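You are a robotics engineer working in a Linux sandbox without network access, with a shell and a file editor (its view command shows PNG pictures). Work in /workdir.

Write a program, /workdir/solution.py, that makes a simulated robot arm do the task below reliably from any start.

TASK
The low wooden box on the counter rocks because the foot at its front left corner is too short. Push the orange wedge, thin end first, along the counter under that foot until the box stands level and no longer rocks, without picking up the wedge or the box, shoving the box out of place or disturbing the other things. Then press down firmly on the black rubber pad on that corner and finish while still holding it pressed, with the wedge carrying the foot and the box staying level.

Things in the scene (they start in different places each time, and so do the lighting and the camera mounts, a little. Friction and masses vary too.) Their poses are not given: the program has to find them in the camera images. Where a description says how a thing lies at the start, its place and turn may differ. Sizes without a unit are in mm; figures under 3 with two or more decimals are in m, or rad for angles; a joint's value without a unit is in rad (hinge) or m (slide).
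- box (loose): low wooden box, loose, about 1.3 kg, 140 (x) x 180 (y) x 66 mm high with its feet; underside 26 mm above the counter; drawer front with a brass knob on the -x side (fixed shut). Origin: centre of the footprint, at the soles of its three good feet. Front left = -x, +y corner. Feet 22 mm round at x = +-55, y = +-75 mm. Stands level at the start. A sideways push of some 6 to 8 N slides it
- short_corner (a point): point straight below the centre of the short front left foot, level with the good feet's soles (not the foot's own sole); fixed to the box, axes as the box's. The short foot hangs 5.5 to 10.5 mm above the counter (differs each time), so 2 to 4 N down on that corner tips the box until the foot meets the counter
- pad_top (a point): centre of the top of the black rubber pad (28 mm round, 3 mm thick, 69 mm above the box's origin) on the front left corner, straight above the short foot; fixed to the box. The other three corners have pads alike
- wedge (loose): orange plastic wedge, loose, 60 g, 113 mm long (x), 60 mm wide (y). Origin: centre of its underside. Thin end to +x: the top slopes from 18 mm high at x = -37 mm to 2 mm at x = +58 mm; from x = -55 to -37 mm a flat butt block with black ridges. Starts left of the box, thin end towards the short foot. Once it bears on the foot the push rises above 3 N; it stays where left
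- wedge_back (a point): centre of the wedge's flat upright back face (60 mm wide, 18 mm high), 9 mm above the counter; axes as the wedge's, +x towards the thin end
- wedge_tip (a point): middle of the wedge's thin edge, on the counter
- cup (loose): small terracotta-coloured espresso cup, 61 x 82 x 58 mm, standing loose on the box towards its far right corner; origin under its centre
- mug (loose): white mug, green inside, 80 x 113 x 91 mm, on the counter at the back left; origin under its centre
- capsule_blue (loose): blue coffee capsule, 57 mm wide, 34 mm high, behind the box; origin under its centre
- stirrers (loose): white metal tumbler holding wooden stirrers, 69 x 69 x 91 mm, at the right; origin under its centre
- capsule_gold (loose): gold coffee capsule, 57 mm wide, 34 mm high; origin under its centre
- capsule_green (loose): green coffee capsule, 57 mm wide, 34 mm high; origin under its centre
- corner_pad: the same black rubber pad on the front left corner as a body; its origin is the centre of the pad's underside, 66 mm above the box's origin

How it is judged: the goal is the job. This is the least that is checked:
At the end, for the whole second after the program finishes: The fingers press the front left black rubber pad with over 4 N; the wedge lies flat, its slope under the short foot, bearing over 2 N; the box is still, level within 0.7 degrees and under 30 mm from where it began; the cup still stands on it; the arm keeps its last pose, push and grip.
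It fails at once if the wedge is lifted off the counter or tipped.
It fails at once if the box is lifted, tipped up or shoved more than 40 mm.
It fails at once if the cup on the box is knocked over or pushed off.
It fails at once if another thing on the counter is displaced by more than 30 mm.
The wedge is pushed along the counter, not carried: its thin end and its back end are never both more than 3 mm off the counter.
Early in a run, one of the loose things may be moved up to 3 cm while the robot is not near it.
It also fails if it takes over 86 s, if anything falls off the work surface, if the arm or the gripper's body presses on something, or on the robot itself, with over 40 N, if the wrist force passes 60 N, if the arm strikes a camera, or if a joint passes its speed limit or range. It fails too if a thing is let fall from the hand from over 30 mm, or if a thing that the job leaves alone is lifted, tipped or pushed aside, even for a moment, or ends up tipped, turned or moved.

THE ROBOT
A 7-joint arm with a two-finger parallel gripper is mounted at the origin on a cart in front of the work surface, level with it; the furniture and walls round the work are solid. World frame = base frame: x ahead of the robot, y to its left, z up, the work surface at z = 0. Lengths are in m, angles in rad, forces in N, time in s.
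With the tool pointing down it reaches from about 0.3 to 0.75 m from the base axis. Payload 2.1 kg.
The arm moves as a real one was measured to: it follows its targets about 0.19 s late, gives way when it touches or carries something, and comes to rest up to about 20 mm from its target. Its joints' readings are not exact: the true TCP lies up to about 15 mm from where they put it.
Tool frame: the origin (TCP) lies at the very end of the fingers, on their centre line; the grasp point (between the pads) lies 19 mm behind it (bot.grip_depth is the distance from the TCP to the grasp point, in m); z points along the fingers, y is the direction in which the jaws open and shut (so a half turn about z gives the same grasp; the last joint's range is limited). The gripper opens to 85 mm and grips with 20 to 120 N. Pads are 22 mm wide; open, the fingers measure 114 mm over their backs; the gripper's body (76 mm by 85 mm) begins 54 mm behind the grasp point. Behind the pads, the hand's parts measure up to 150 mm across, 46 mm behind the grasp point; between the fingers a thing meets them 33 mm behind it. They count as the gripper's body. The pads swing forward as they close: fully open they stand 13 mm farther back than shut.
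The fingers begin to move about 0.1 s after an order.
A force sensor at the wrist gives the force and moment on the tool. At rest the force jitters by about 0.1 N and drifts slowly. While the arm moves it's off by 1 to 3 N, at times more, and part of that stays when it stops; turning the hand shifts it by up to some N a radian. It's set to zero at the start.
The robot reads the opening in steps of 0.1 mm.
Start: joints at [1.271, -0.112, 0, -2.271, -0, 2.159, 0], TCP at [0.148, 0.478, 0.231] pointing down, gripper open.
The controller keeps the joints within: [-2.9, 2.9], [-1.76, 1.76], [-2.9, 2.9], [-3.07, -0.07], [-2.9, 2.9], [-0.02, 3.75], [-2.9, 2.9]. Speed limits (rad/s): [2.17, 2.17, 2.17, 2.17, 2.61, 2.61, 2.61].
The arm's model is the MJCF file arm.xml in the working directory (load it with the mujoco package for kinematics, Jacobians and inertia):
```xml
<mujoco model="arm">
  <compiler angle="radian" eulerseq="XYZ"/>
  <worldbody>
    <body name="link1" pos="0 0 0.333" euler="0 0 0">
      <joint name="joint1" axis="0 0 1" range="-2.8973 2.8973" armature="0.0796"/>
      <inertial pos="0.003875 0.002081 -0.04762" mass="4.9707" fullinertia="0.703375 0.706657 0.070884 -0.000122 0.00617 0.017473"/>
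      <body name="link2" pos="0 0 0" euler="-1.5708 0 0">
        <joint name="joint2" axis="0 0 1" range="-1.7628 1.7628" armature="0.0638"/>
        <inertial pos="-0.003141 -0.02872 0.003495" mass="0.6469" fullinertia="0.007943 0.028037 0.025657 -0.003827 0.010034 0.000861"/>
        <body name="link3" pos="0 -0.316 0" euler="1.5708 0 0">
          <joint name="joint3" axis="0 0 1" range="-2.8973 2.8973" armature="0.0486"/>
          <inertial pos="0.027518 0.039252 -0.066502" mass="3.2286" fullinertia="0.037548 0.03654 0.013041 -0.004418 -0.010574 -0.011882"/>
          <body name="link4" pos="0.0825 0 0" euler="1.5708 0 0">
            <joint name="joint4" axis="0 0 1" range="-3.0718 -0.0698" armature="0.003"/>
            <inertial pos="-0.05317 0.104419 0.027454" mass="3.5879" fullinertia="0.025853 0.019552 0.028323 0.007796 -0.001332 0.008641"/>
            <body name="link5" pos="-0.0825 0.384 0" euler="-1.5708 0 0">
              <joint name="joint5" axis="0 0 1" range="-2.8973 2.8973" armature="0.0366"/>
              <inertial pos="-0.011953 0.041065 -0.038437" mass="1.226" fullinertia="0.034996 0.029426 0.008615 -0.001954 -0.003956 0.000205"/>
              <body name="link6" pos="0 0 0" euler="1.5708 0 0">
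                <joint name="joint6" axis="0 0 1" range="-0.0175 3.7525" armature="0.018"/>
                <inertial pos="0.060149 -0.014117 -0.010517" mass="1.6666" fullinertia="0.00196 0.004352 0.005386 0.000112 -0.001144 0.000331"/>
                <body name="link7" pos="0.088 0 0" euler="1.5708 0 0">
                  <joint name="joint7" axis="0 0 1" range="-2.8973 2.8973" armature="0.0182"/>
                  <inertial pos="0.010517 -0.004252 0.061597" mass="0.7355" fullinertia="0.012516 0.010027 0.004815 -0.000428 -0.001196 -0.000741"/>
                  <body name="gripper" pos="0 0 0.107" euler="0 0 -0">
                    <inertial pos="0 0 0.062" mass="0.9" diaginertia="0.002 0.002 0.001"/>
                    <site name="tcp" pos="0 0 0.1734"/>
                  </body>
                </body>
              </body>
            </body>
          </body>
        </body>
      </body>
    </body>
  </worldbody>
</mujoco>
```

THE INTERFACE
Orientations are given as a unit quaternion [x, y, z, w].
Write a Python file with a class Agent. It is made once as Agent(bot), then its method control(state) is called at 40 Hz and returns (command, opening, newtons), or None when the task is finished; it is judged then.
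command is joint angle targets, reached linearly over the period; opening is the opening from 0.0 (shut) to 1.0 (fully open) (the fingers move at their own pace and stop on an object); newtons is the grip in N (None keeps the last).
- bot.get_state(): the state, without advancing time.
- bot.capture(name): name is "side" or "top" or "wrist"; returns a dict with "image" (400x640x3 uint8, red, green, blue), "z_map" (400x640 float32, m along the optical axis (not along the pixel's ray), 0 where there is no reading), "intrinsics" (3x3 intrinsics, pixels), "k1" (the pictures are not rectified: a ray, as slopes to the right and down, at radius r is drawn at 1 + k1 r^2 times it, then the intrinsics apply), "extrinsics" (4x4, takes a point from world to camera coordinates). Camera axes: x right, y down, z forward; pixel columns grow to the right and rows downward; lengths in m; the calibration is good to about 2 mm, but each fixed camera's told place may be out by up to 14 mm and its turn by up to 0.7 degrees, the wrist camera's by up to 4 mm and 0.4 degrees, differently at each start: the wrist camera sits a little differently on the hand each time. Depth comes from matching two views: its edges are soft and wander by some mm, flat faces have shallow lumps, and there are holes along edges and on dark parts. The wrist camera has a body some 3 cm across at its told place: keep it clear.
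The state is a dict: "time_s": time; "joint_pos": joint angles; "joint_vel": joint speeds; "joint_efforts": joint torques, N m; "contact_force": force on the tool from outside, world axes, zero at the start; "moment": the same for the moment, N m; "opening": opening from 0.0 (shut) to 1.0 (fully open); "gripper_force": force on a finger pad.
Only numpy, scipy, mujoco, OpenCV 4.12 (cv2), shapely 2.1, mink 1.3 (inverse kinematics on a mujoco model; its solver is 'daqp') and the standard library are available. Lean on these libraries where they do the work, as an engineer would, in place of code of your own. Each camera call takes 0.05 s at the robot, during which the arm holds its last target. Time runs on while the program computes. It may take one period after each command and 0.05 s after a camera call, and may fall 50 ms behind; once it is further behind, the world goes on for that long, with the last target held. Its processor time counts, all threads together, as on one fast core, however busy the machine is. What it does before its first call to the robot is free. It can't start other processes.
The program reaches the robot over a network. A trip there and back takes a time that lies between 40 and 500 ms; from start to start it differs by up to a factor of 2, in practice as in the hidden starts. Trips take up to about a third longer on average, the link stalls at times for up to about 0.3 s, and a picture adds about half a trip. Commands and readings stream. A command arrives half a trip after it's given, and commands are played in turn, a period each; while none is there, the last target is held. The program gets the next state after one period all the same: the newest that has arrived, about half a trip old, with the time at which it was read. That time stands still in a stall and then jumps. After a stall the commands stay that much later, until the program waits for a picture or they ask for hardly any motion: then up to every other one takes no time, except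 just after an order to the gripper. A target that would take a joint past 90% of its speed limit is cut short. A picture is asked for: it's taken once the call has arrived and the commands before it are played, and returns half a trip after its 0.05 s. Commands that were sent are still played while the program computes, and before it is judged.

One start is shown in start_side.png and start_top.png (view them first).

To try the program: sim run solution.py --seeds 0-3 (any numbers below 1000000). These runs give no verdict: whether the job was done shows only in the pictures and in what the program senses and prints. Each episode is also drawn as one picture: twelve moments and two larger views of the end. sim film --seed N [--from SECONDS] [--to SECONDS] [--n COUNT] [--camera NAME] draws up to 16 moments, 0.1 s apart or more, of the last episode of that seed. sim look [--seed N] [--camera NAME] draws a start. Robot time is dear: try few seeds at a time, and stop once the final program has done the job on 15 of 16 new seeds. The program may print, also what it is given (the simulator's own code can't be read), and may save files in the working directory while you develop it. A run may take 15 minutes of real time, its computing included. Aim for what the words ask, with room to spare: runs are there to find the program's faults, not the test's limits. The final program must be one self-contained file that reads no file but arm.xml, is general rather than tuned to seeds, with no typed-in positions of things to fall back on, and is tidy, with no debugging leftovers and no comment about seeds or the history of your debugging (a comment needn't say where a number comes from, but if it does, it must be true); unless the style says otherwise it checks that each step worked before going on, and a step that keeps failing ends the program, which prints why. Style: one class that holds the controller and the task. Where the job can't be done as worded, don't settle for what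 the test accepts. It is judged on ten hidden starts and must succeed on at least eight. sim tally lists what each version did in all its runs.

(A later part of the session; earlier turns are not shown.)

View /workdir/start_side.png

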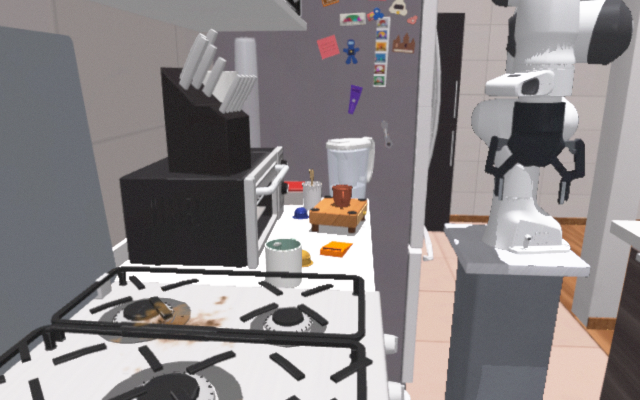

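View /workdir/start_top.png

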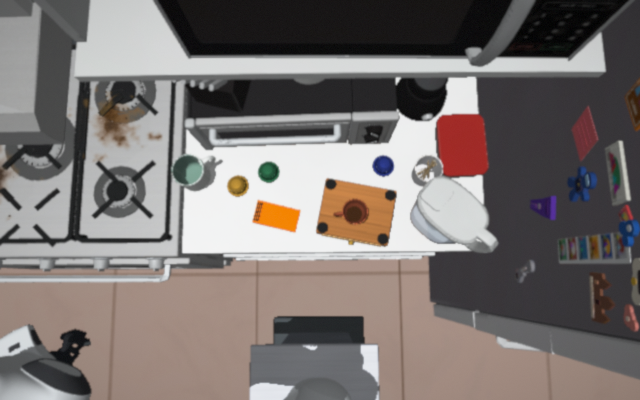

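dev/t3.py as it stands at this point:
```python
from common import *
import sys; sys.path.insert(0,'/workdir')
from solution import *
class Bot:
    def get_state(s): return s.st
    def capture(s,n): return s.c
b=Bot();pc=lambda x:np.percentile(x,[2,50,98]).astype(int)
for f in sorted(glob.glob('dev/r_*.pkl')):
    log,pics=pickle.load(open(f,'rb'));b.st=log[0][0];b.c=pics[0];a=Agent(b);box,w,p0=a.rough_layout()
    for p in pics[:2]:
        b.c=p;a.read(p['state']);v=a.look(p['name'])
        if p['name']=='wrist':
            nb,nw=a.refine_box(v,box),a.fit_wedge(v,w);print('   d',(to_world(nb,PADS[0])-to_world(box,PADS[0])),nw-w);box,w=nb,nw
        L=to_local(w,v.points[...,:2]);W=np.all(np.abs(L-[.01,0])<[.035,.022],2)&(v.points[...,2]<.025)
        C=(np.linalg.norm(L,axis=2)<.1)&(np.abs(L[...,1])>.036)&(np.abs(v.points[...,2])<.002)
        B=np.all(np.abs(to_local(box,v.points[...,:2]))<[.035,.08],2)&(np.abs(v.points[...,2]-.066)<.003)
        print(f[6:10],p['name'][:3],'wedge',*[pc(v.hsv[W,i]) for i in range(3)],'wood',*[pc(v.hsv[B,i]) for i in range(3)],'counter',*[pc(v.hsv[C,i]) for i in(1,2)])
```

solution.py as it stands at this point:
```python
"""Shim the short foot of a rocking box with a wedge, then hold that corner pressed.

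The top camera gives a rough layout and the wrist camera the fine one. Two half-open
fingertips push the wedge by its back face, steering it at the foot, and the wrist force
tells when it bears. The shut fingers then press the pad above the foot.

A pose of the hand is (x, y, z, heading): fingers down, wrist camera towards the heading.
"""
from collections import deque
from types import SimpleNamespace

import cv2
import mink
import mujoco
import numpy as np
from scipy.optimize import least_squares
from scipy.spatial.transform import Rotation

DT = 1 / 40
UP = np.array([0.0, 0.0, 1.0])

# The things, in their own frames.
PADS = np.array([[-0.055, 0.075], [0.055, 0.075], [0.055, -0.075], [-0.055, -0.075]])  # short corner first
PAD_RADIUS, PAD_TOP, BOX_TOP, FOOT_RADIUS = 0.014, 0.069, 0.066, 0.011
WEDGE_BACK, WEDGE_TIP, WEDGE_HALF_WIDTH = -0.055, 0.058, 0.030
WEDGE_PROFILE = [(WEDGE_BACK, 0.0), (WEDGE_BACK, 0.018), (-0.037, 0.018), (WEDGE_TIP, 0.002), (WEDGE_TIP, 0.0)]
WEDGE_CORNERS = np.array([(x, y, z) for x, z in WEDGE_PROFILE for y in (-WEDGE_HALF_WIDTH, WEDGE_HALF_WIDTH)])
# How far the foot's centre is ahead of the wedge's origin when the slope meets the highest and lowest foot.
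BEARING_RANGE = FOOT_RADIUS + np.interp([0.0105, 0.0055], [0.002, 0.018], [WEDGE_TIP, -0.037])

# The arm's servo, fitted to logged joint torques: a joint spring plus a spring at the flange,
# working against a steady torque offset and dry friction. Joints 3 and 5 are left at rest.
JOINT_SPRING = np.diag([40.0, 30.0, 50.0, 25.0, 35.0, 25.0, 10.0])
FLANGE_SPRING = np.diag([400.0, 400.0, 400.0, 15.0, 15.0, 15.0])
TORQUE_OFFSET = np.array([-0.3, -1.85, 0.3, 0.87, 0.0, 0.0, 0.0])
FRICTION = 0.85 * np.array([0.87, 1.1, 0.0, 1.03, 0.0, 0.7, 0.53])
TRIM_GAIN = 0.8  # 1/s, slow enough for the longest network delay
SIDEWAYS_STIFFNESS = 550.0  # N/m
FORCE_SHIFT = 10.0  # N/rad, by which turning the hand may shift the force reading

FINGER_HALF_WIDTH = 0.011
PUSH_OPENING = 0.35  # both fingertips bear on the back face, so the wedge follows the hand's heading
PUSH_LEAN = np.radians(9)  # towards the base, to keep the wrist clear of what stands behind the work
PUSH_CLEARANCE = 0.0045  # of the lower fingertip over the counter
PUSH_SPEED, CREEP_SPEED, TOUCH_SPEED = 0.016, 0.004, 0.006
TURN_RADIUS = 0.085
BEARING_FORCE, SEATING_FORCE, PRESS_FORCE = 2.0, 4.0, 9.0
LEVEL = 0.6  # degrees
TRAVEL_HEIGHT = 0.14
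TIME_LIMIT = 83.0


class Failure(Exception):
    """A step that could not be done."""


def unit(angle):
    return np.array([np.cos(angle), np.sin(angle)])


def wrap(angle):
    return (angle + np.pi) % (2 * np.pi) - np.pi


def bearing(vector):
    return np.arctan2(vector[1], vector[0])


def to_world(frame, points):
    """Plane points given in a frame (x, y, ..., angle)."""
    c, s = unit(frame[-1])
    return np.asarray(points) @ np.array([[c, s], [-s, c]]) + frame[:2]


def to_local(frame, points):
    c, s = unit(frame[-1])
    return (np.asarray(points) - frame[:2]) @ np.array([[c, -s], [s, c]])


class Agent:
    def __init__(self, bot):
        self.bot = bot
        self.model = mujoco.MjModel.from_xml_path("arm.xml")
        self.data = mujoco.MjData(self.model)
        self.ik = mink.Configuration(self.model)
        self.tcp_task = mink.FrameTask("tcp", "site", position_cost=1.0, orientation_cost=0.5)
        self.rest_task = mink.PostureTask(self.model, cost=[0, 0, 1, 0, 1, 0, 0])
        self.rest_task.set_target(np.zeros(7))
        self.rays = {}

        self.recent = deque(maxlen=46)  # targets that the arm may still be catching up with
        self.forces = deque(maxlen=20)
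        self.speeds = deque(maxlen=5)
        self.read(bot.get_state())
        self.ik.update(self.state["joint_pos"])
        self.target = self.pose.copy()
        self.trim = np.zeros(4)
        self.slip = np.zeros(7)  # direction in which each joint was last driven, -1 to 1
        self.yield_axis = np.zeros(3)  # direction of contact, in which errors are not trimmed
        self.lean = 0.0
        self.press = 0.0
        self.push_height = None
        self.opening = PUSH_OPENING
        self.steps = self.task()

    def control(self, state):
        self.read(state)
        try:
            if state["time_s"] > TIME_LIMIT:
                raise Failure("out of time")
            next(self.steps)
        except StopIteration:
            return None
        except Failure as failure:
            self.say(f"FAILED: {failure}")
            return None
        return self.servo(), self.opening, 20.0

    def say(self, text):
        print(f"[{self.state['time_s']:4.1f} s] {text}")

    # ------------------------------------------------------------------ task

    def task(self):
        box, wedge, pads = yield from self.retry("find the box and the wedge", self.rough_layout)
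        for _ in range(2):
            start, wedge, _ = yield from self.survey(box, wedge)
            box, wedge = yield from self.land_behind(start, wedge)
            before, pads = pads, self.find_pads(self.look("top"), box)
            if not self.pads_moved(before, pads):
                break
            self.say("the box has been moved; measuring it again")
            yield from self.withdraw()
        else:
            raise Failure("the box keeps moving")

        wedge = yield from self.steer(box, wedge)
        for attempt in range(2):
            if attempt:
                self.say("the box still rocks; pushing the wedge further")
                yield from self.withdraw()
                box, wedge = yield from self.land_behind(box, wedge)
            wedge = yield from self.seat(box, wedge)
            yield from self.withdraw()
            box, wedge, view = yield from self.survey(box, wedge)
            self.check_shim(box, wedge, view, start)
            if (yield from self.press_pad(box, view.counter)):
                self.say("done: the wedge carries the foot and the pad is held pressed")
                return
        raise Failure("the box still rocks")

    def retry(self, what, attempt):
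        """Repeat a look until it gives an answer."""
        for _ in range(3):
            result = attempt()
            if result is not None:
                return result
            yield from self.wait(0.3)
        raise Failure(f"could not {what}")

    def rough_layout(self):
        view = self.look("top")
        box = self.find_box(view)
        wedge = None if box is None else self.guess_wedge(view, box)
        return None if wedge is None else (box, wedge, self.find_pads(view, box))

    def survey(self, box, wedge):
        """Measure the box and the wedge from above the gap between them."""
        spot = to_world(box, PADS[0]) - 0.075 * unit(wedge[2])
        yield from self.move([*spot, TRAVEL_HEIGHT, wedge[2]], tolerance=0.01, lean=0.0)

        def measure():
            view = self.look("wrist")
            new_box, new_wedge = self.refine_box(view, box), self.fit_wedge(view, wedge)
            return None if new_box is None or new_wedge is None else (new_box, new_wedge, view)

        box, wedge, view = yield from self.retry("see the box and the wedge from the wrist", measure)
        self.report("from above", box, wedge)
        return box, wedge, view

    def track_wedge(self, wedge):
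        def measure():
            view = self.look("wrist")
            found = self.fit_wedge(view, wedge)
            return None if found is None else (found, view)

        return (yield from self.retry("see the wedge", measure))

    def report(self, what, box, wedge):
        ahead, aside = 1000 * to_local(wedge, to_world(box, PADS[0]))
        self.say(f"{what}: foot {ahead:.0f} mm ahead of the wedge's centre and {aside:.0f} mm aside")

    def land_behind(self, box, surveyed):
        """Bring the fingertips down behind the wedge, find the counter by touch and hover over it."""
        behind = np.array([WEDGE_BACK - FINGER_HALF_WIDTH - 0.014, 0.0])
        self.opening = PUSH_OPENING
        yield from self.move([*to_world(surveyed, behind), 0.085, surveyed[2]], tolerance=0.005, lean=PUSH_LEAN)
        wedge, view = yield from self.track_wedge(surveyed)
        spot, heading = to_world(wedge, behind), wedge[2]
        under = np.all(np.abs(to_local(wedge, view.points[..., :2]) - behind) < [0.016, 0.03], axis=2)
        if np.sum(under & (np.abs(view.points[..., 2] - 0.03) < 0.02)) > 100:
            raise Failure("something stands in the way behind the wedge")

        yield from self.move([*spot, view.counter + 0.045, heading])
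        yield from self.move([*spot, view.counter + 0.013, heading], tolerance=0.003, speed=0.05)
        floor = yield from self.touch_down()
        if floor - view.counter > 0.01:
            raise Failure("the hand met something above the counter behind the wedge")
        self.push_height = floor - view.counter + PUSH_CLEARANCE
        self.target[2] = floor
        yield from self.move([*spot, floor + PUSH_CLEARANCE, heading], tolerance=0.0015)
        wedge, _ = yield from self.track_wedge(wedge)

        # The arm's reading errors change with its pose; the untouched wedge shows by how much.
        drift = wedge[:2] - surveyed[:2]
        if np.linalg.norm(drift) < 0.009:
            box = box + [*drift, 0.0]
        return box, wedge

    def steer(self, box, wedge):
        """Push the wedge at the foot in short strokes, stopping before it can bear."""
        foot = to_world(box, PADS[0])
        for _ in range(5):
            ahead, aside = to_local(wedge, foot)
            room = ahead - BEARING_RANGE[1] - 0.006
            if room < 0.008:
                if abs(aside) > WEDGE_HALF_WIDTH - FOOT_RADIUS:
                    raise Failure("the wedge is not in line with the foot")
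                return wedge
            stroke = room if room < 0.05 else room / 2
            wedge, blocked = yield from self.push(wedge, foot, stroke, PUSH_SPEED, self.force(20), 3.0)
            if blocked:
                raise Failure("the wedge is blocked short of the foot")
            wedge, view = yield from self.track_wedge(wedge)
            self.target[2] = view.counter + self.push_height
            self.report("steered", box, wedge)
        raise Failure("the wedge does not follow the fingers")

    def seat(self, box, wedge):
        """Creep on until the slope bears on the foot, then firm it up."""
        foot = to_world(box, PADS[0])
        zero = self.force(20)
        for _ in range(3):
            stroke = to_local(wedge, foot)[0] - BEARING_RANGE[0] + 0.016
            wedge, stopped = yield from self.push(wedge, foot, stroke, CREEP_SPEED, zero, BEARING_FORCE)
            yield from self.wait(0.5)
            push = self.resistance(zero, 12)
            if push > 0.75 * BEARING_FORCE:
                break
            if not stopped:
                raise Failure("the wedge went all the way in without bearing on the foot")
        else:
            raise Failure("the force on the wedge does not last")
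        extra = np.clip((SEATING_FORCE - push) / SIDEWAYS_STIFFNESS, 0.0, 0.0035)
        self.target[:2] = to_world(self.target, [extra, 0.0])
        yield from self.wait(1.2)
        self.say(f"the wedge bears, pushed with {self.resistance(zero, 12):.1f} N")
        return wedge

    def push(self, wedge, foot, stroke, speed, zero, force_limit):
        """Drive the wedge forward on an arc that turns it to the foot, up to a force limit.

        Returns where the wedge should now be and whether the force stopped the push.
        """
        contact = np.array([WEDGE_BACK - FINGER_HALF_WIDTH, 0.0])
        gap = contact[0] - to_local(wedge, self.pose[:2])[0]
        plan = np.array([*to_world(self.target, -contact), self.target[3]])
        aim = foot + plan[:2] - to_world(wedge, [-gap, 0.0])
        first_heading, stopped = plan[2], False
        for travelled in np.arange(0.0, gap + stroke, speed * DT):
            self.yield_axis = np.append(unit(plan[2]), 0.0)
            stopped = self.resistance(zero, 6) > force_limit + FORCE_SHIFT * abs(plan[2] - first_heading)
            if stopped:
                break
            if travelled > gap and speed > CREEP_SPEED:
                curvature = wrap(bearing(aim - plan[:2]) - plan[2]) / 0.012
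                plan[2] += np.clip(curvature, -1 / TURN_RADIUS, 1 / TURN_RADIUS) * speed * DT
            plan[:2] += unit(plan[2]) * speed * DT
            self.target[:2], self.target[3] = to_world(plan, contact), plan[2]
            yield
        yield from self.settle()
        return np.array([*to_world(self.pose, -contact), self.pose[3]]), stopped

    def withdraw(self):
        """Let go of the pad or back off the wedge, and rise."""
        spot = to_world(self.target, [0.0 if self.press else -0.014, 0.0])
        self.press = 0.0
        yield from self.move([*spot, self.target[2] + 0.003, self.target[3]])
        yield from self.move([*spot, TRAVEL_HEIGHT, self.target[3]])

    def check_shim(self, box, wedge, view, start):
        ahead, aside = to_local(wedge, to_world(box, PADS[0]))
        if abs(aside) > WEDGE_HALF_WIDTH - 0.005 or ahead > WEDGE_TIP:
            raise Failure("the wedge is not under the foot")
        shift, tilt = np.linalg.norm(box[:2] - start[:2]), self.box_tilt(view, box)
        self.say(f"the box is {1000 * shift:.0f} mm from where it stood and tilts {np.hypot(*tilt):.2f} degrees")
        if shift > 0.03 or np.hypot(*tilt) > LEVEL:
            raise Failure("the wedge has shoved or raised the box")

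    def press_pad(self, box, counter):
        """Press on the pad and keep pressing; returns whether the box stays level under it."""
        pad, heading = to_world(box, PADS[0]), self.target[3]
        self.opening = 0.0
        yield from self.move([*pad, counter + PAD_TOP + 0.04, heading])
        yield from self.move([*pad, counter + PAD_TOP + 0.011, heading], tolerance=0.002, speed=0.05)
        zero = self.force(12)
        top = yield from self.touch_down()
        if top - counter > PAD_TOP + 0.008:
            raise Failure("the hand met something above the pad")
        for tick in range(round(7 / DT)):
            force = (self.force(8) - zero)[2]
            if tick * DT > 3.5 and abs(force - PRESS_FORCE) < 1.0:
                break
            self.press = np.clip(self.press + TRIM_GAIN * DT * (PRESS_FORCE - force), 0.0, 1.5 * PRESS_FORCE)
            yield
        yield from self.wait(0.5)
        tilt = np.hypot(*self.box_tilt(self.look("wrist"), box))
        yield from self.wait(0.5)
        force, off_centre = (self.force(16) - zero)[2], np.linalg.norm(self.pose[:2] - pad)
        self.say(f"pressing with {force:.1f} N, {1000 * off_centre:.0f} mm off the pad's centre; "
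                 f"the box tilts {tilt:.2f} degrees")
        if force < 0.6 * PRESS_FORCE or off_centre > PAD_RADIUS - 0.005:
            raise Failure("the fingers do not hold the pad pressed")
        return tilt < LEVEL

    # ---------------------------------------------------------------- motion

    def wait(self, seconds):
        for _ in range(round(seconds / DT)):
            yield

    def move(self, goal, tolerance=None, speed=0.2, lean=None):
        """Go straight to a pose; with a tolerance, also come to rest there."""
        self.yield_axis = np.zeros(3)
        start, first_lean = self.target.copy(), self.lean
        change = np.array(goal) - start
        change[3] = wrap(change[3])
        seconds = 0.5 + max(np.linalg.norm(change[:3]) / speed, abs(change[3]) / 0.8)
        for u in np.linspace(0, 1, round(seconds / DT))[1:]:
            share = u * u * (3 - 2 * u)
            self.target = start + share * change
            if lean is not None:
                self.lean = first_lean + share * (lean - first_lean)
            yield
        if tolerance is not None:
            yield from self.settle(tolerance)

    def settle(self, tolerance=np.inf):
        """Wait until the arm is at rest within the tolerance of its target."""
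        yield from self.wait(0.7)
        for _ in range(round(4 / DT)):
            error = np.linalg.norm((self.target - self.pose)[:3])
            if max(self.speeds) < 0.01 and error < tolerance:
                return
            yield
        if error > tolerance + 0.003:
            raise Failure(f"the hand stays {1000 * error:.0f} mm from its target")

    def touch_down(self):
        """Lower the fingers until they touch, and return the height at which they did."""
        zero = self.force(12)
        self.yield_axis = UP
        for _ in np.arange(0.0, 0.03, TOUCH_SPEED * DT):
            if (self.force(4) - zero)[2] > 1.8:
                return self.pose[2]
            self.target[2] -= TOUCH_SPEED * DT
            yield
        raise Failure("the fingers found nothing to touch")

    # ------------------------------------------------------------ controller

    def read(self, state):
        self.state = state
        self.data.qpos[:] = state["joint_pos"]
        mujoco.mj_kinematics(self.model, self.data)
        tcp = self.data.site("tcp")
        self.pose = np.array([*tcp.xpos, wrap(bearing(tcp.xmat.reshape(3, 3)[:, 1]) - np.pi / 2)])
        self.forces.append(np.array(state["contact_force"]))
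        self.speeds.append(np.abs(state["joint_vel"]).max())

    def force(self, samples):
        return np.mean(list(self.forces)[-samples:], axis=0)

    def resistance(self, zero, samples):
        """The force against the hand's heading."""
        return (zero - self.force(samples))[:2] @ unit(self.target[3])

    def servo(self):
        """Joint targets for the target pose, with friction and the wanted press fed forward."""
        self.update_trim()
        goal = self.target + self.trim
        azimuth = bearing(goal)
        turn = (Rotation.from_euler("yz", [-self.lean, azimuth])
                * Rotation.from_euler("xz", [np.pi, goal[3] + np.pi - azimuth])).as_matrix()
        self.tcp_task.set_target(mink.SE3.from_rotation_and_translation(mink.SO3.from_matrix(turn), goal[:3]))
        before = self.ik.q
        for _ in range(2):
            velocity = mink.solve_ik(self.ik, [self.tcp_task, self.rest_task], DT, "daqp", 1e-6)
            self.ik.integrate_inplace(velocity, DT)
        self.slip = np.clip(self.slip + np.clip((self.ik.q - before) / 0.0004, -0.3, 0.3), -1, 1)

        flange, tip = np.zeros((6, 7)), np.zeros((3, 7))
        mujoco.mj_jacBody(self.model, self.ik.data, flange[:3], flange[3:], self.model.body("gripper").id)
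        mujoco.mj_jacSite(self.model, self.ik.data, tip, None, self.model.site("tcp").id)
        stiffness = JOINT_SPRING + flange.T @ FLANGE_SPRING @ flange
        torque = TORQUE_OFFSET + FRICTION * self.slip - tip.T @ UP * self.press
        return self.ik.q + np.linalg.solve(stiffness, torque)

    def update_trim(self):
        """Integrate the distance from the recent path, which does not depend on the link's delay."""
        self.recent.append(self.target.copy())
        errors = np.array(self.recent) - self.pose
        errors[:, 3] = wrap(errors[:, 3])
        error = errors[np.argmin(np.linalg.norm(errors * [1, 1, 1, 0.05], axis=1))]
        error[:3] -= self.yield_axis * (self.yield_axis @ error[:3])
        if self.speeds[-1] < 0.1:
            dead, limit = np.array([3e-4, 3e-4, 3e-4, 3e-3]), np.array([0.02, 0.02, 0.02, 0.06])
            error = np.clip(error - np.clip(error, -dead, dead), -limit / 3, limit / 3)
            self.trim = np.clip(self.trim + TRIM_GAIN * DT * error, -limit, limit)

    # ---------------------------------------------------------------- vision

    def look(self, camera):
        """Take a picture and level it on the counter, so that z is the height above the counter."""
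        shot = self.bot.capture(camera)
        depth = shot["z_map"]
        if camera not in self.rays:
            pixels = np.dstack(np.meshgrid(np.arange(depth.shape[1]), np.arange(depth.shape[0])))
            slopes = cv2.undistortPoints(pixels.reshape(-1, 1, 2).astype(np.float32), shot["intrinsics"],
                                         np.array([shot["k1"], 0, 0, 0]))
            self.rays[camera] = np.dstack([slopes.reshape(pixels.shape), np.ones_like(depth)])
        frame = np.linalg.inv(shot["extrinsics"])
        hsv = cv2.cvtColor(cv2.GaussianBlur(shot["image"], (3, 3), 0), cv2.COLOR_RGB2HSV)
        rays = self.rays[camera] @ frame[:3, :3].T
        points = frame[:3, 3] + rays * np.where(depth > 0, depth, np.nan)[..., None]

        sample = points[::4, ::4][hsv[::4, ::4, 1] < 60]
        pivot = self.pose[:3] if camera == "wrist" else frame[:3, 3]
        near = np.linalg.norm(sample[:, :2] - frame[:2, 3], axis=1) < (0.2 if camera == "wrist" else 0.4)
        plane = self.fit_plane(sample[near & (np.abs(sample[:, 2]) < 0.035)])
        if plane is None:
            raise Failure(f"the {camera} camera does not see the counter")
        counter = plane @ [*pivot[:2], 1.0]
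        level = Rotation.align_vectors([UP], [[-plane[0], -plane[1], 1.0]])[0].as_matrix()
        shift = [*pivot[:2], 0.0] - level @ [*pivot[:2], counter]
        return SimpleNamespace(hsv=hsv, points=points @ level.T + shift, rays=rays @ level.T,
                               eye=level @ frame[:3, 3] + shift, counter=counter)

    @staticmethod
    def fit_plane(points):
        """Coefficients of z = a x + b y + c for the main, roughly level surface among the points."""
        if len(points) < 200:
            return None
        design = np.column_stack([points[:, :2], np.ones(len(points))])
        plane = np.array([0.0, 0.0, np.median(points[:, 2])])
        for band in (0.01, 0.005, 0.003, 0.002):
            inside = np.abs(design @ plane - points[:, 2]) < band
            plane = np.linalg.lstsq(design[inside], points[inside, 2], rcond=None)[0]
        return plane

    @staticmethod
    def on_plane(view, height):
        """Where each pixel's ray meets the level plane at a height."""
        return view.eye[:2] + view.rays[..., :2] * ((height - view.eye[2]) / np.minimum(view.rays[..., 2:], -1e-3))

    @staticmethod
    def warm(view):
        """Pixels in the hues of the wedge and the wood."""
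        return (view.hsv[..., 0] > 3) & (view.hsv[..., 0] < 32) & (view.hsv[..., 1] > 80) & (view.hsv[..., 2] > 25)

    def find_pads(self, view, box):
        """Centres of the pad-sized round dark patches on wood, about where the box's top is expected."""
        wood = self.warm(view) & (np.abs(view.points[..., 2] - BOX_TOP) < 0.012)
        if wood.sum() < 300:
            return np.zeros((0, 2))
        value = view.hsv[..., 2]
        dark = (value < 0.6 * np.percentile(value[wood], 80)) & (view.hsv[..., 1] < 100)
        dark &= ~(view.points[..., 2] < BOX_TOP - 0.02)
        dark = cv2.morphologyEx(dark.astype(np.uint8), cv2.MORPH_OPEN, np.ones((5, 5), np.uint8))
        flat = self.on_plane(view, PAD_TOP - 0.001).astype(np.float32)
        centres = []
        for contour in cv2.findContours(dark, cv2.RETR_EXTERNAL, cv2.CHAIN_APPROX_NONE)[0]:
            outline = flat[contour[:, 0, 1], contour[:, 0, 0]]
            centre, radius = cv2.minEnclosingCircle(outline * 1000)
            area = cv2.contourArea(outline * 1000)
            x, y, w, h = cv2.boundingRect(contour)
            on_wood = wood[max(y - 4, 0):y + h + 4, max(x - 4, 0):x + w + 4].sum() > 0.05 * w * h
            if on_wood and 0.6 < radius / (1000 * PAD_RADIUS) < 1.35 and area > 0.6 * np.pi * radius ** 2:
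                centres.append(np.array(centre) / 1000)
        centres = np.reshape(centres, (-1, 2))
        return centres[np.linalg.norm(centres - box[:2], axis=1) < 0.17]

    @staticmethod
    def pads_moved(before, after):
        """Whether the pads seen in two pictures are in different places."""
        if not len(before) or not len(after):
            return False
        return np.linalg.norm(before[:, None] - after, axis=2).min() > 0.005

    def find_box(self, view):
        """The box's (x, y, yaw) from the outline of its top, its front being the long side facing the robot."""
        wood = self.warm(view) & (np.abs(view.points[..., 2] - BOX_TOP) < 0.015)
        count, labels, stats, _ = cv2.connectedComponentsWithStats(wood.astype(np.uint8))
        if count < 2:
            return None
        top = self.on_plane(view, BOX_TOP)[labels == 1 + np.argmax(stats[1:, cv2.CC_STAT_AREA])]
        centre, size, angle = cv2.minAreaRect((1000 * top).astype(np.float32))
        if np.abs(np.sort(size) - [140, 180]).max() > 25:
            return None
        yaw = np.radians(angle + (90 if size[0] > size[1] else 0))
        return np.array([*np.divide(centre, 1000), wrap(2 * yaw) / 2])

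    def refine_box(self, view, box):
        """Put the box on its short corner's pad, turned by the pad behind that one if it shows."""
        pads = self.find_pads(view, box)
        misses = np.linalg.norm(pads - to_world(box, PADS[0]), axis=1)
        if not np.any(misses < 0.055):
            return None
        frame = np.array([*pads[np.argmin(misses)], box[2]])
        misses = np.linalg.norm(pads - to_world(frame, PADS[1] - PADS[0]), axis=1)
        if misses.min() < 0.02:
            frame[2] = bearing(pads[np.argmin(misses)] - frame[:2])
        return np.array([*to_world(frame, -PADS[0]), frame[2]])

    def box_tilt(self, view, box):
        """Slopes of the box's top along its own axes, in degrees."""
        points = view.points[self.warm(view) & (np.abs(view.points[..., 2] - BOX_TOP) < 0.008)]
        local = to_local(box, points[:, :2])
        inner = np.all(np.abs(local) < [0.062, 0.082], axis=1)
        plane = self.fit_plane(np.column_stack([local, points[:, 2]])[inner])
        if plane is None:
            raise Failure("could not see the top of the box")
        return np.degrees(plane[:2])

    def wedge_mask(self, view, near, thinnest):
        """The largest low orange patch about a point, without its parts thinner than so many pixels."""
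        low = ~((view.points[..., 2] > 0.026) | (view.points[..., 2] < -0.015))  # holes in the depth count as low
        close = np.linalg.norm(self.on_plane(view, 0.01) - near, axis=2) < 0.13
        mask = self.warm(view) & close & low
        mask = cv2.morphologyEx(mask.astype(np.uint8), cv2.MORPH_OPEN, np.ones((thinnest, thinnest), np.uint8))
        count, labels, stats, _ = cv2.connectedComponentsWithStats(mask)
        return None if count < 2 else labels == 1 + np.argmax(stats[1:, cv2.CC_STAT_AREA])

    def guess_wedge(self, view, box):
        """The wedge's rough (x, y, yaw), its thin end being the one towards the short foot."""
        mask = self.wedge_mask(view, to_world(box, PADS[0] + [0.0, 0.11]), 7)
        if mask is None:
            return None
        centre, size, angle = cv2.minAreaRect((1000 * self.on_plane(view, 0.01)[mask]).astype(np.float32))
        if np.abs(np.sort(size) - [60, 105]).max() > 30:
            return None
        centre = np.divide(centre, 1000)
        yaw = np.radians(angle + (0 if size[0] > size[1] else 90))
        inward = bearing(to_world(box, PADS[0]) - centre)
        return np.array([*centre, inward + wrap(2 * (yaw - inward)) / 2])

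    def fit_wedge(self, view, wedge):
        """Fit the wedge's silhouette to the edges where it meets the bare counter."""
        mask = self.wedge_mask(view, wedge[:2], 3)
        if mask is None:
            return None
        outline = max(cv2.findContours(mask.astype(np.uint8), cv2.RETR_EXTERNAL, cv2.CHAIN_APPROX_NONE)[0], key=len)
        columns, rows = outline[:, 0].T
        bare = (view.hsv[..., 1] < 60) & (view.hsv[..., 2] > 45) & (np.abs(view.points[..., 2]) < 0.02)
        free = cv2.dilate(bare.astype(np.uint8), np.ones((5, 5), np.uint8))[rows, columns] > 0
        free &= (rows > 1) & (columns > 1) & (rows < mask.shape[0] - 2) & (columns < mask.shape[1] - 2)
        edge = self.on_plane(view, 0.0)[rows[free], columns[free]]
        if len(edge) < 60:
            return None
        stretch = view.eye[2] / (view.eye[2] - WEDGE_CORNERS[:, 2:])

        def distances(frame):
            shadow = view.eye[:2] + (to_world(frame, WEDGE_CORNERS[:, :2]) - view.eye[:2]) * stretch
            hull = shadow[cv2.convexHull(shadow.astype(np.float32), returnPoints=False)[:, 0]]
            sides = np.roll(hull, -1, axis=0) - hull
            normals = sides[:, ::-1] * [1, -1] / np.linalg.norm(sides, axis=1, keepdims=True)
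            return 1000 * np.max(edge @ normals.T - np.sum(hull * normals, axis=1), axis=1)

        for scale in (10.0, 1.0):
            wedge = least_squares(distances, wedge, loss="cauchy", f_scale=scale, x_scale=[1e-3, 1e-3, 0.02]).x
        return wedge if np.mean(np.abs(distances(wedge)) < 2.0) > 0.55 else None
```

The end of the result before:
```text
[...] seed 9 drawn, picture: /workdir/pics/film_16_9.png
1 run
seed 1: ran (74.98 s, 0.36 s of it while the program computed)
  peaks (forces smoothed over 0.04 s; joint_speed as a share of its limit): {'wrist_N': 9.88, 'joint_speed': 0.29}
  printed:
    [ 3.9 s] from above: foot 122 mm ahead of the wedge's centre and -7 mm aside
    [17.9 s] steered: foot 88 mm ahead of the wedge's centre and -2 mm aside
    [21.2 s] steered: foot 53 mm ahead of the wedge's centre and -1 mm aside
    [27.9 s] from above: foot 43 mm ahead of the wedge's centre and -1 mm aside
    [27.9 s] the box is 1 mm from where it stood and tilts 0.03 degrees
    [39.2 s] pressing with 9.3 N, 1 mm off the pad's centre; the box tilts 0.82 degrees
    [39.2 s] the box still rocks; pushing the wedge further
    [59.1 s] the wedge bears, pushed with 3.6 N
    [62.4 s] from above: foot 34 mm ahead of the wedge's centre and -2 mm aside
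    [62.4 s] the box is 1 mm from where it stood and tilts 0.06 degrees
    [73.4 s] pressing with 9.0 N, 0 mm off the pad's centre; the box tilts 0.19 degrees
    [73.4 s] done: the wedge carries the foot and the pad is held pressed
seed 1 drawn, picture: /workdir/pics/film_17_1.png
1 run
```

```bash
cd /workdir; python - <<'E'
s=open('solution.py').read()
def rep(a,b):
    global s
    assert s.count(a)==1,a
    s=s.replace(a,b)
rep('''        misses = np.linalg.norm(pads - to_world(box, PADS[0]), axis=1)
        if not np.any(misses < 0.055):
            return None
        frame = np.array([*pads[np.argmin(misses)], box[2]])
''','''        near = pads[np.linalg.norm(pads - to_world(box, PADS[0]), axis=1) < 0.07]
        if not len(near):
            return None
        frontmost = near[np.argmin(to_local(box, near)[:, 0])]
        frame = np.array([*frontmost, box[2]])
''')
rep("towards the heading.\n","towards the heading.\nA pose of the box or the wedge is (x, y, yaw).\n")
rep("# The arm's servo, fitted to logged joint torques: a joint spring plus a spring at the flange,\n# working against a steady torque offset and dry friction. Joints 3 and 5 are left at rest.",
    "# The arm's servo: a joint spring plus a spring at the flange, working against a steady torque\n# offset and dry friction. Joints 3 and 5 are left at rest.")
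rep("  # 1/s, slow enough for the longest network delay","  # 1/s, low because the loop is closed over the network")
rep("Slopes of the box's top along its own axes, in degrees.","The angle between the box's top and the counter, in degrees.")
rep("return np.degrees(plane[:2])","return np.degrees(np.hypot(*plane[:2]))")
rep("{np.hypot(*tilt):.2f}","{tilt:.2f}");rep("np.hypot(*tilt) > LEVEL","tilt > LEVEL")
rep('np.hypot(*self.box_tilt(self.look("wrist"), box))','self.box_tilt(self.look("wrist"), box)')
rep('''    def check_shim(self, box, wedge, view, start):
''','''    def check_shim(self, box, wedge, view, start):
        """The wedge must lie under the foot, with the box level and in its place."""
''')
rep('''        """Drive the wedge forward on an arc that turns it to the foot, up to a force limit.
''','''        """Drive the wedge forward up to a force limit: on an arc towards the foot, or straight at a creep.
''')
open('solution.py','w').write(s)
E
sed -n 1,300p solution.py; python dev/t3.py | grep " d "; sim run solution.py --seeds 100-107 | grep -v steered
```

```text
"""Shim the short foot of a rocking box with a wedge, then hold that corner pressed.

The top camera gives a rough layout and the wrist camera the fine one. Two half-open
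fingertips push the wedge by its back face, steering it at the foot, and the wrist force
tells when it bears. The shut fingers then press the pad above the foot.

A pose of the hand is (x, y, z, heading): fingers down, wrist camera towards the heading.
A pose of the box or the wedge is (x, y, yaw).
"""
from collections import deque
from types import SimpleNamespace

import cv2
import mink
import mujoco
import numpy as np
from scipy.optimize import least_squares
from scipy.spatial.transform import Rotation

DT = 1 / 40
UP = np.array([0.0, 0.0, 1.0])

# The things, in their own frames.
PADS = np.array([[-0.055, 0.075], [0.055, 0.075], [0.055, -0.075], [-0.055, -0.075]])  # short corner first
PAD_RADIUS, PAD_TOP, BOX_TOP, FOOT_RADIUS = 0.014, 0.069, 0.066, 0.011
WEDGE_BACK, WEDGE_TIP, WEDGE_HALF_WIDTH = -0.055, 0.058, 0.030
WEDGE_PROFILE = [(WEDGE_BACK, 0.0), (WEDGE_BACK, 0.018), (-0.037, 0.018), (WEDGE_TIP, 0.002), (WEDGE_TIP, 0.0)]
WEDGE_CORNERS = np.array([(x, y, z) for x, z in WEDGE_PROFILE for y in (-WEDGE_HALF_WIDTH, WEDGE_HALF_WIDTH)])
# How far the foot's centre is ahead of the wedge's origin when the slope meets the highest and lowest foot.
BEARING_RANGE = FOOT_RADIUS + np.interp([0.0105, 0.0055], [0.002, 0.018], [WEDGE_TIP, -0.037])

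# The arm's servo: a joint spring plus a spring at the flange, working against a steady torque
# offset and dry friction. Joints 3 and 5 are left at rest.
JOINT_SPRING = np.diag([40.0, 30.0, 50.0, 25.0, 35.0, 25.0, 10.0])
FLANGE_SPRING = np.diag([400.0, 400.0, 400.0, 15.0, 15.0, 15.0])
TORQUE_OFFSET = np.array([-0.3, -1.85, 0.3, 0.87, 0.0, 0.0, 0.0])
FRICTION = 0.85 * np.array([0.87, 1.1, 0.0, 1.03, 0.0, 0.7, 0.53])
TRIM_GAIN = 0.8  # 1/s, low because the loop is closed over the network
SIDEWAYS_STIFFNESS = 550.0  # N/m
FORCE_SHIFT = 10.0  # N/rad, by which turning the hand may shift the force reading

FINGER_HALF_WIDTH = 0.011
PUSH_OPENING = 0.35  # both fingertips bear on the back face, so the wedge follows the hand's heading
PUSH_LEAN = np.radians(9)  # towards the base, to keep the wrist clear of what stands behind the work
PUSH_CLEARANCE = 0.0045  # of the lower fingertip over the counter
PUSH_SPEED, CREEP_SPEED, TOUCH_SPEED = 0.016, 0.004, 0.006
TURN_RADIUS = 0.085
BEARING_FORCE, SEATING_FORCE, PRESS_FORCE = 2.0, 4.0, 9.0
LEVEL = 0.6  # degrees
TRAVEL_HEIGHT = 0.14
TIME_LIMIT = 83.0


class Failure(Exception):
    """A step that could not be done."""


def unit(angle):
    return np.array([np.cos(angle), np.sin(angle)])


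def wrap(angle):
    return (angle + np.pi) % (2 * np.pi) - np.pi


def bearing(vector):
    return np.arctan2(vector[1], vector[0])


def to_world(frame, points):
    """Plane points given in a frame (x, y, ..., angle)."""
    c, s = unit(frame[-1])
    return np.asarray(points) @ np.array([[c, s], [-s, c]]) + frame[:2]


def to_local(frame, points):
    c, s = unit(frame[-1])
    return (np.asarray(points) - frame[:2]) @ np.array([[c, -s], [s, c]])


class Agent:
    def __init__(self, bot):
        self.bot = bot
        self.model = mujoco.MjModel.from_xml_path("arm.xml")
        self.data = mujoco.MjData(self.model)
        self.ik = mink.Configuration(self.model)
        self.tcp_task = mink.FrameTask("tcp", "site", position_cost=1.0, orientation_cost=0.5)
        self.rest_task = mink.PostureTask(self.model, cost=[0, 0, 1, 0, 1, 0, 0])
        self.rest_task.set_target(np.zeros(7))
        self.rays = {}

        self.recent = deque(maxlen=46)  # targets that the arm may still be catching up with
        self.forces = deque(maxlen=20)
        self.speeds = deque(maxlen=5)
        self.read(bot.get_state())
        self.ik.update(self.state["joint_pos"])
        self.target = self.pose.copy()
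        self.trim = np.zeros(4)
        self.slip = np.zeros(7)  # direction in which each joint was last driven, -1 to 1
        self.yield_axis = np.zeros(3)  # direction of contact, in which errors are not trimmed
        self.lean = 0.0
        self.press = 0.0
        self.push_height = None
        self.opening = PUSH_OPENING
        self.steps = self.task()

    def control(self, state):
        self.read(state)
        try:
            if state["time_s"] > TIME_LIMIT:
                raise Failure("out of time")
            next(self.steps)
        except StopIteration:
            return None
        except Failure as failure:
            self.say(f"FAILED: {failure}")
            return None
        return self.servo(), self.opening, 20.0

    def say(self, text):
        print(f"[{self.state['time_s']:4.1f} s] {text}")

    # ------------------------------------------------------------------ task

    def task(self):
        box, wedge, pads = yield from self.retry("find the box and the wedge", self.rough_layout)
        for _ in range(2):
            start, wedge, _ = yield from self.survey(box, wedge)
            box, wedge = yield from self.land_behind(start, wedge)
            before, pads = pads, self.find_pads(self.look("top"), box)
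            if not self.pads_moved(before, pads):
                break
            self.say("the box has been moved; measuring it again")
            yield from self.withdraw()
        else:
            raise Failure("the box keeps moving")

        wedge = yield from self.steer(box, wedge)
        for attempt in range(2):
            if attempt:
                self.say("the box still rocks; pushing the wedge further")
                yield from self.withdraw()
                box, wedge = yield from self.land_behind(box, wedge)
            wedge = yield from self.seat(box, wedge)
            yield from self.withdraw()
            box, wedge, view = yield from self.survey(box, wedge)
            self.check_shim(box, wedge, view, start)
            if (yield from self.press_pad(box, view.counter)):
                self.say("done: the wedge carries the foot and the pad is held pressed")
                return
        raise Failure("the box still rocks")

    def retry(self, what, attempt):
        """Repeat a look until it gives an answer."""
        for _ in range(3):
            result = attempt()
            if result is not None:
                return result
            yield from self.wait(0.3)
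        raise Failure(f"could not {what}")

    def rough_layout(self):
        view = self.look("top")
        box = self.find_box(view)
        wedge = None if box is None else self.guess_wedge(view, box)
        return None if wedge is None else (box, wedge, self.find_pads(view, box))

    def survey(self, box, wedge):
        """Measure the box and the wedge from above the gap between them."""
        spot = to_world(box, PADS[0]) - 0.075 * unit(wedge[2])
        yield from self.move([*spot, TRAVEL_HEIGHT, wedge[2]], tolerance=0.01, lean=0.0)

        def measure():
            view = self.look("wrist")
            new_box, new_wedge = self.refine_box(view, box), self.fit_wedge(view, wedge)
            return None if new_box is None or new_wedge is None else (new_box, new_wedge, view)

        box, wedge, view = yield from self.retry("see the box and the wedge from the wrist", measure)
        self.report("from above", box, wedge)
        return box, wedge, view

    def track_wedge(self, wedge):
        def measure():
            view = self.look("wrist")
            found = self.fit_wedge(view, wedge)
            return None if found is None else (found, view)

        return (yield from self.retry("see the wedge", measure))

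    def report(self, what, box, wedge):
        ahead, aside = 1000 * to_local(wedge, to_world(box, PADS[0]))
        self.say(f"{what}: foot {ahead:.0f} mm ahead of the wedge's centre and {aside:.0f} mm aside")

    def land_behind(self, box, surveyed):
        """Bring the fingertips down behind the wedge, find the counter by touch and hover over it."""
        behind = np.array([WEDGE_BACK - FINGER_HALF_WIDTH - 0.014, 0.0])
        self.opening = PUSH_OPENING
        yield from self.move([*to_world(surveyed, behind), 0.085, surveyed[2]], tolerance=0.005, lean=PUSH_LEAN)
        wedge, view = yield from self.track_wedge(surveyed)
        spot, heading = to_world(wedge, behind), wedge[2]
        under = np.all(np.abs(to_local(wedge, view.points[..., :2]) - behind) < [0.016, 0.03], axis=2)
        if np.sum(under & (np.abs(view.points[..., 2] - 0.03) < 0.02)) > 100:
            raise Failure("something stands in the way behind the wedge")

        yield from self.move([*spot, view.counter + 0.045, heading])
        yield from self.move([*spot, view.counter + 0.013, heading], tolerance=0.003, speed=0.05)
        floor = yield from self.touch_down()
        if floor - view.counter > 0.01:
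            raise Failure("the hand met something above the counter behind the wedge")
        self.push_height = floor - view.counter + PUSH_CLEARANCE
        self.target[2] = floor
        yield from self.move([*spot, floor + PUSH_CLEARANCE, heading], tolerance=0.0015)
        wedge, _ = yield from self.track_wedge(wedge)

        # The arm's reading errors change with its pose; the untouched wedge shows by how much.
        drift = wedge[:2] - surveyed[:2]
        if np.linalg.norm(drift) < 0.009:
            box = box + [*drift, 0.0]
        return box, wedge

    def steer(self, box, wedge):
        """Push the wedge at the foot in short strokes, stopping before it can bear."""
        foot = to_world(box, PADS[0])
        for _ in range(5):
            ahead, aside = to_local(wedge, foot)
            room = ahead - BEARING_RANGE[1] - 0.006
            if room < 0.008:
                if abs(aside) > WEDGE_HALF_WIDTH - FOOT_RADIUS:
                    raise Failure("the wedge is not in line with the foot")
                return wedge
            stroke = room if room < 0.05 else room / 2
            wedge, blocked = yield from self.push(wedge, foot, stroke, PUSH_SPEED, self.force(20), 3.0)
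            if blocked:
                raise Failure("the wedge is blocked short of the foot")
            wedge, view = yield from self.track_wedge(wedge)
            self.target[2] = view.counter + self.push_height
            self.report("steered", box, wedge)
        raise Failure("the wedge does not follow the fingers")

    def seat(self, box, wedge):
        """Creep on until the slope bears on the foot, then firm it up."""
        foot = to_world(box, PADS[0])
        zero = self.force(20)
        for _ in range(3):
            stroke = to_local(wedge, foot)[0] - BEARING_RANGE[0] + 0.016
            wedge, stopped = yield from self.push(wedge, foot, stroke, CREEP_SPEED, zero, BEARING_FORCE)
            yield from self.wait(0.5)
            push = self.resistance(zero, 12)
            if push > 0.75 * BEARING_FORCE:
                break
            if not stopped:
                raise Failure("the wedge went all the way in without bearing on the foot")
        else:
            raise Failure("the force on the wedge does not last")
        extra = np.clip((SEATING_FORCE - push) / SIDEWAYS_STIFFNESS, 0.0, 0.0035)
        self.target[:2] = to_world(self.target, [extra, 0.0])
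        yield from self.wait(1.2)
        self.say(f"the wedge bears, pushed with {self.resistance(zero, 12):.1f} N")
        return wedge

    def push(self, wedge, foot, stroke, speed, zero, force_limit):
        """Drive the wedge forward up to a force limit: on an arc towards the foot, or straight at a creep.

        Returns where the wedge should now be and whether the force stopped the push.
        """
        contact = np.array([WEDGE_BACK - FINGER_HALF_WIDTH, 0.0])
        gap = contact[0] - to_local(wedge, self.pose[:2])[0]
        plan = np.array([*to_world(self.target, -contact), self.target[3]])
        aim = foot + plan[:2] - to_world(wedge, [-gap, 0.0])
        first_heading, stopped = plan[2], False
        for travelled in np.arange(0.0, gap + stroke, speed * DT):
            self.yield_axis = np.append(unit(plan[2]), 0.0)
            stopped = self.resistance(zero, 6) > force_limit + FORCE_SHIFT * abs(plan[2] - first_heading)
            if stopped:
                break
            if travelled > gap and speed > CREEP_SPEED:
                curvature = wrap(bearing(aim - plan[:2]) - plan[2]) / 0.012
                plan[2] += np.clip(curvature, -1 / TURN_RADIUS, 1 / TURN_RADIUS) * speed * DT
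            plan[:2] += unit(plan[2]) * speed * DT
            self.target[:2], self.target[3] = to_world(plan, contact), plan[2]
            yield
        yield from self.settle()
        return np.array([*to_world(self.pose, -contact), self.pose[3]]), stopped

    def withdraw(self):
        """Let go of the pad or back off the wedge, and rise."""
        spot = to_world(self.target, [0.0 if self.press else -0.014, 0.0])
        self.press = 0.0
        yield from self.move([*spot, self.target[2] + 0.003, self.target[3]])
        yield from self.move([*spot, TRAVEL_HEIGHT, self.target[3]])

    def check_shim(self, box, wedge, view, start):
        """The wedge must lie under the foot, with the box level and in its place."""
        ahead, aside = to_local(wedge, to_world(box, PADS[0]))
        if abs(aside) > WEDGE_HALF_WIDTH - 0.005 or ahead > WEDGE_TIP:
            raise Failure("the wedge is not under the foot")
        shift, tilt = np.linalg.norm(box[:2] - start[:2]), self.box_tilt(view, box)
        self.say(f"the box is {1000 * shift:.0f} mm from where it stood and tilts {tilt:.2f} degrees")
        if shift > 0.03 or tilt > LEVEL:
            raise Failure("the wedge has shoved or raised the box")
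   d [-0.0019 -0.008 ] [-0.0065 -0.007   0.0259]
   d [ 0.0165 -0.0264] [ 0.0143 -0.0236  0.0071]
   d [-0.0089 -0.0114] [-0.0096 -0.0096 -0.006 ]
   d [-0.0023 -0.008 ] [-0.0063 -0.0069  0.0131]
   d [ 0.0011 -0.0123] [-0.0015 -0.0106  0.0133]
   d [0.0045 0.0012] [ 0.0023  0.0026 -0.043 ]
   d [ 0.0127 -0.0158] [ 0.0103 -0.0127  0.0108]
   d [ 0.0024 -0.0047] [ 0.0027 -0.0026 -0.0084]
   d [ 0.0023 -0.0096] [ 0.0013 -0.007  -0.008 ]
   d [ 0.0043 -0.0005] [0.0044 0.0003 0.0136]
seed 100: ran (56.53 s, 0.15 s of it while the program computed)
  peaks (forces smoothed over 0.04 s; joint_speed as a share of its limit): {'wrist_N': 9.29, 'joint_speed': 0.3}
  printed:
    [ 4.7 s] from above: foot 118 mm ahead of the wedge's centre and -15 mm aside
    [39.8 s] the wedge bears, pushed with 3.4 N
    [43.1 s] from above: foot 14 mm ahead of the wedge's centre and -2 mm aside
    [43.1 s] the box is 2 mm from where it stood and tilts 0.03 degrees
    [54.9 s] pressing with 9.1 N, 0 mm off the pad's centre; the box tilts 0.08 degrees
    [54.9 s] done: the wedge carries the foot and the pad is held pressed
seed 101: ran (50.25 s, 0.16 s of it while the program computed)
  peaks (forces smoothed over 0.04 s; joint_speed as a share of its limit): {'wrist_N': 8.75, 'joint_speed': 0.3}
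  printed:
    [ 4.6 s] from above: foot 120 mm ahead of the wedge's centre and -36 mm aside
    [33.5 s] the wedge bears, pushed with 4.0 N
    [36.8 s] from above: foot 35 mm ahead of the wedge's centre and 0 mm aside
    [36.8 s] the box is 2 mm from where it stood and tilts 0.04 degrees
    [48.5 s] pressing with 8.9 N, 0 mm off the pad's centre; the box tilts 0.21 degrees
    [48.5 s] done: the wedge carries the foot and the pad is held pressed
seed 102: ran (48.09 s, 0.14 s of it while the program computed)
  peaks (forces smoothed over 0.04 s; joint_speed as a share of its limit): {'wrist_N': 9.21, 'joint_speed': 0.28}
  printed:
    [ 4.0 s] from above: foot 123 mm ahead of the wedge's centre and -24 mm aside
    [32.8 s] the wedge bears, pushed with 3.5 N
    [35.9 s] from above: foot 23 mm ahead of the wedge's centre and -2 mm aside
    [35.9 s] the box is 1 mm from where it stood and tilts 0.02 degrees
    [46.5 s] pressing with 8.9 N, 0 mm off the pad's centre; the box tilts 0.31 degrees
    [46.5 s] done: the wedge carries the foot and the pad is held pressed
seed 103: ran (48.13 s, 0.12 s of it while the program computed)
  peaks (forces smoothed over 0.04 s; joint_speed as a share of its limit): {'wrist_N': 9.2, 'joint_speed': 0.26}
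  printed:
    [ 4.1 s] from above: foot 110 mm ahead of the wedge's centre and -7 mm aside
    [31.7 s] the wedge bears, pushed with 3.7 N
    [35.0 s] from above: foot 35 mm ahead of the wedge's centre and -1 mm aside
    [35.0 s] the box is 2 mm from where it stood and tilts 0.08 degrees
    [46.5 s] pressing with 9.0 N, 0 mm off the pad's centre; the box tilts 0.22 degrees
    [46.5 s] done: the wedge carries the foot and the pad is held pressed
seed 104: ran (46.58 s, 0.12 s of it while the program computed)
  peaks (forces smoothed over 0.04 s; joint_speed as a share of its limit): {'wrist_N': 9.06, 'joint_speed': 0.27}
  printed:
    [ 3.9 s] from above: foot 119 mm ahead of the wedge's centre and -18 mm aside
    [30.9 s] the wedge bears, pushed with 3.1 N
    [34.0 s] from above: foot 34 mm ahead of the wedge's centre and -1 mm aside
    [34.0 s] the box is 1 mm from where it stood and tilts 0.03 degrees
    [45.1 s] pressing with 9.1 N, 1 mm off the pad's centre; the box tilts 0.44 degrees
    [45.1 s] done: the wedge carries the foot and the pad is held pressed
seed 105: ran (48.76 s, 0.17 s of it while the program computed)
  peaks (forces smoothed over 0.04 s; joint_speed as a share of its limit): {'wrist_N': 8.82, 'joint_speed': 0.26}
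  printed:
    [ 4.2 s] from above: foot 125 mm ahead of the wedge's centre and -5 mm aside
    [32.5 s] the wedge bears, pushed with 3.8 N
    [35.7 s] from above: foot 32 mm ahead of the wedge's centre and -2 mm aside
    [35.7 s] the box is 0 mm from where it stood and tilts 0.05 degrees
    [47.1 s] pressing with 8.9 N, 0 mm off the pad's centre; the box tilts 0.25 degrees
    [47.1 s] done: the wedge carries the foot and the pad is held pressed
seed 106: ran (47.44 s, 0.06 s of it while the program computed)
  peaks (forces smoothed over 0.04 s; joint_speed as a share of its limit): {'wrist_N': 8.92, 'joint_speed': 0.28}
  printed:
    [ 4.3 s] from above: foot 103 mm ahead of the wedge's centre and 8 mm aside
    [31.5 s] the wedge bears, pushed with 3.6 N
    [34.6 s] from above: foot 16 mm ahead of the wedge's centre and 0 mm aside
    [34.6 s] the box is 0 mm from where it stood and tilts 0.05 degrees
    [45.8 s] pressing with 9.0 N, 0 mm off the pad's centre; the box tilts 0.05 degrees
    [45.8 s] done: the wedge carries the foot and the pad is held pressed
seed 107: ran (46.89 s, 0.21 s of it while the program computed)
  peaks (forces smoothed over 0.04 s; joint_speed as a share of its limit): {'wrist_N': 9.17, 'joint_speed': 0.26}
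  printed:
    [ 4.1 s] from above: foot 106 mm ahead of the wedge's centre and 13 mm aside
    [30.7 s] the wedge bears, pushed with 3.5 N
    [34.0 s] from above: foot 29 mm ahead of the wedge's centre and -1 mm aside
    [34.0 s] the box is 1 mm from where it stood and tilts 0.05 degrees
    [45.3 s] pressing with 8.9 N, 0 mm off the pad's centre; the box tilts 0.31 degrees
    [45.3 s] done: the wedge carries the foot and the pad is held pressed
seed 100 drawn, picture: /workdir/pics/film_25_100.png
seed 101 drawn, picture: /workdir/pics/film_25_101.png
seed 102 drawn, picture: /workdir/pics/film_25_102.png
seed 103 drawn, picture: /workdir/pics/film_25_103.png
seed 104 drawn, picture: /workdir/pics/film_25_104.png
seed 105 drawn, picture: /workdir/pics/film_25_105.png
seed 106 drawn, picture: /workdir/pics/film_25_106.png
seed 107 drawn, picture: /workdir/pics/film_25_107.png
8 run
```

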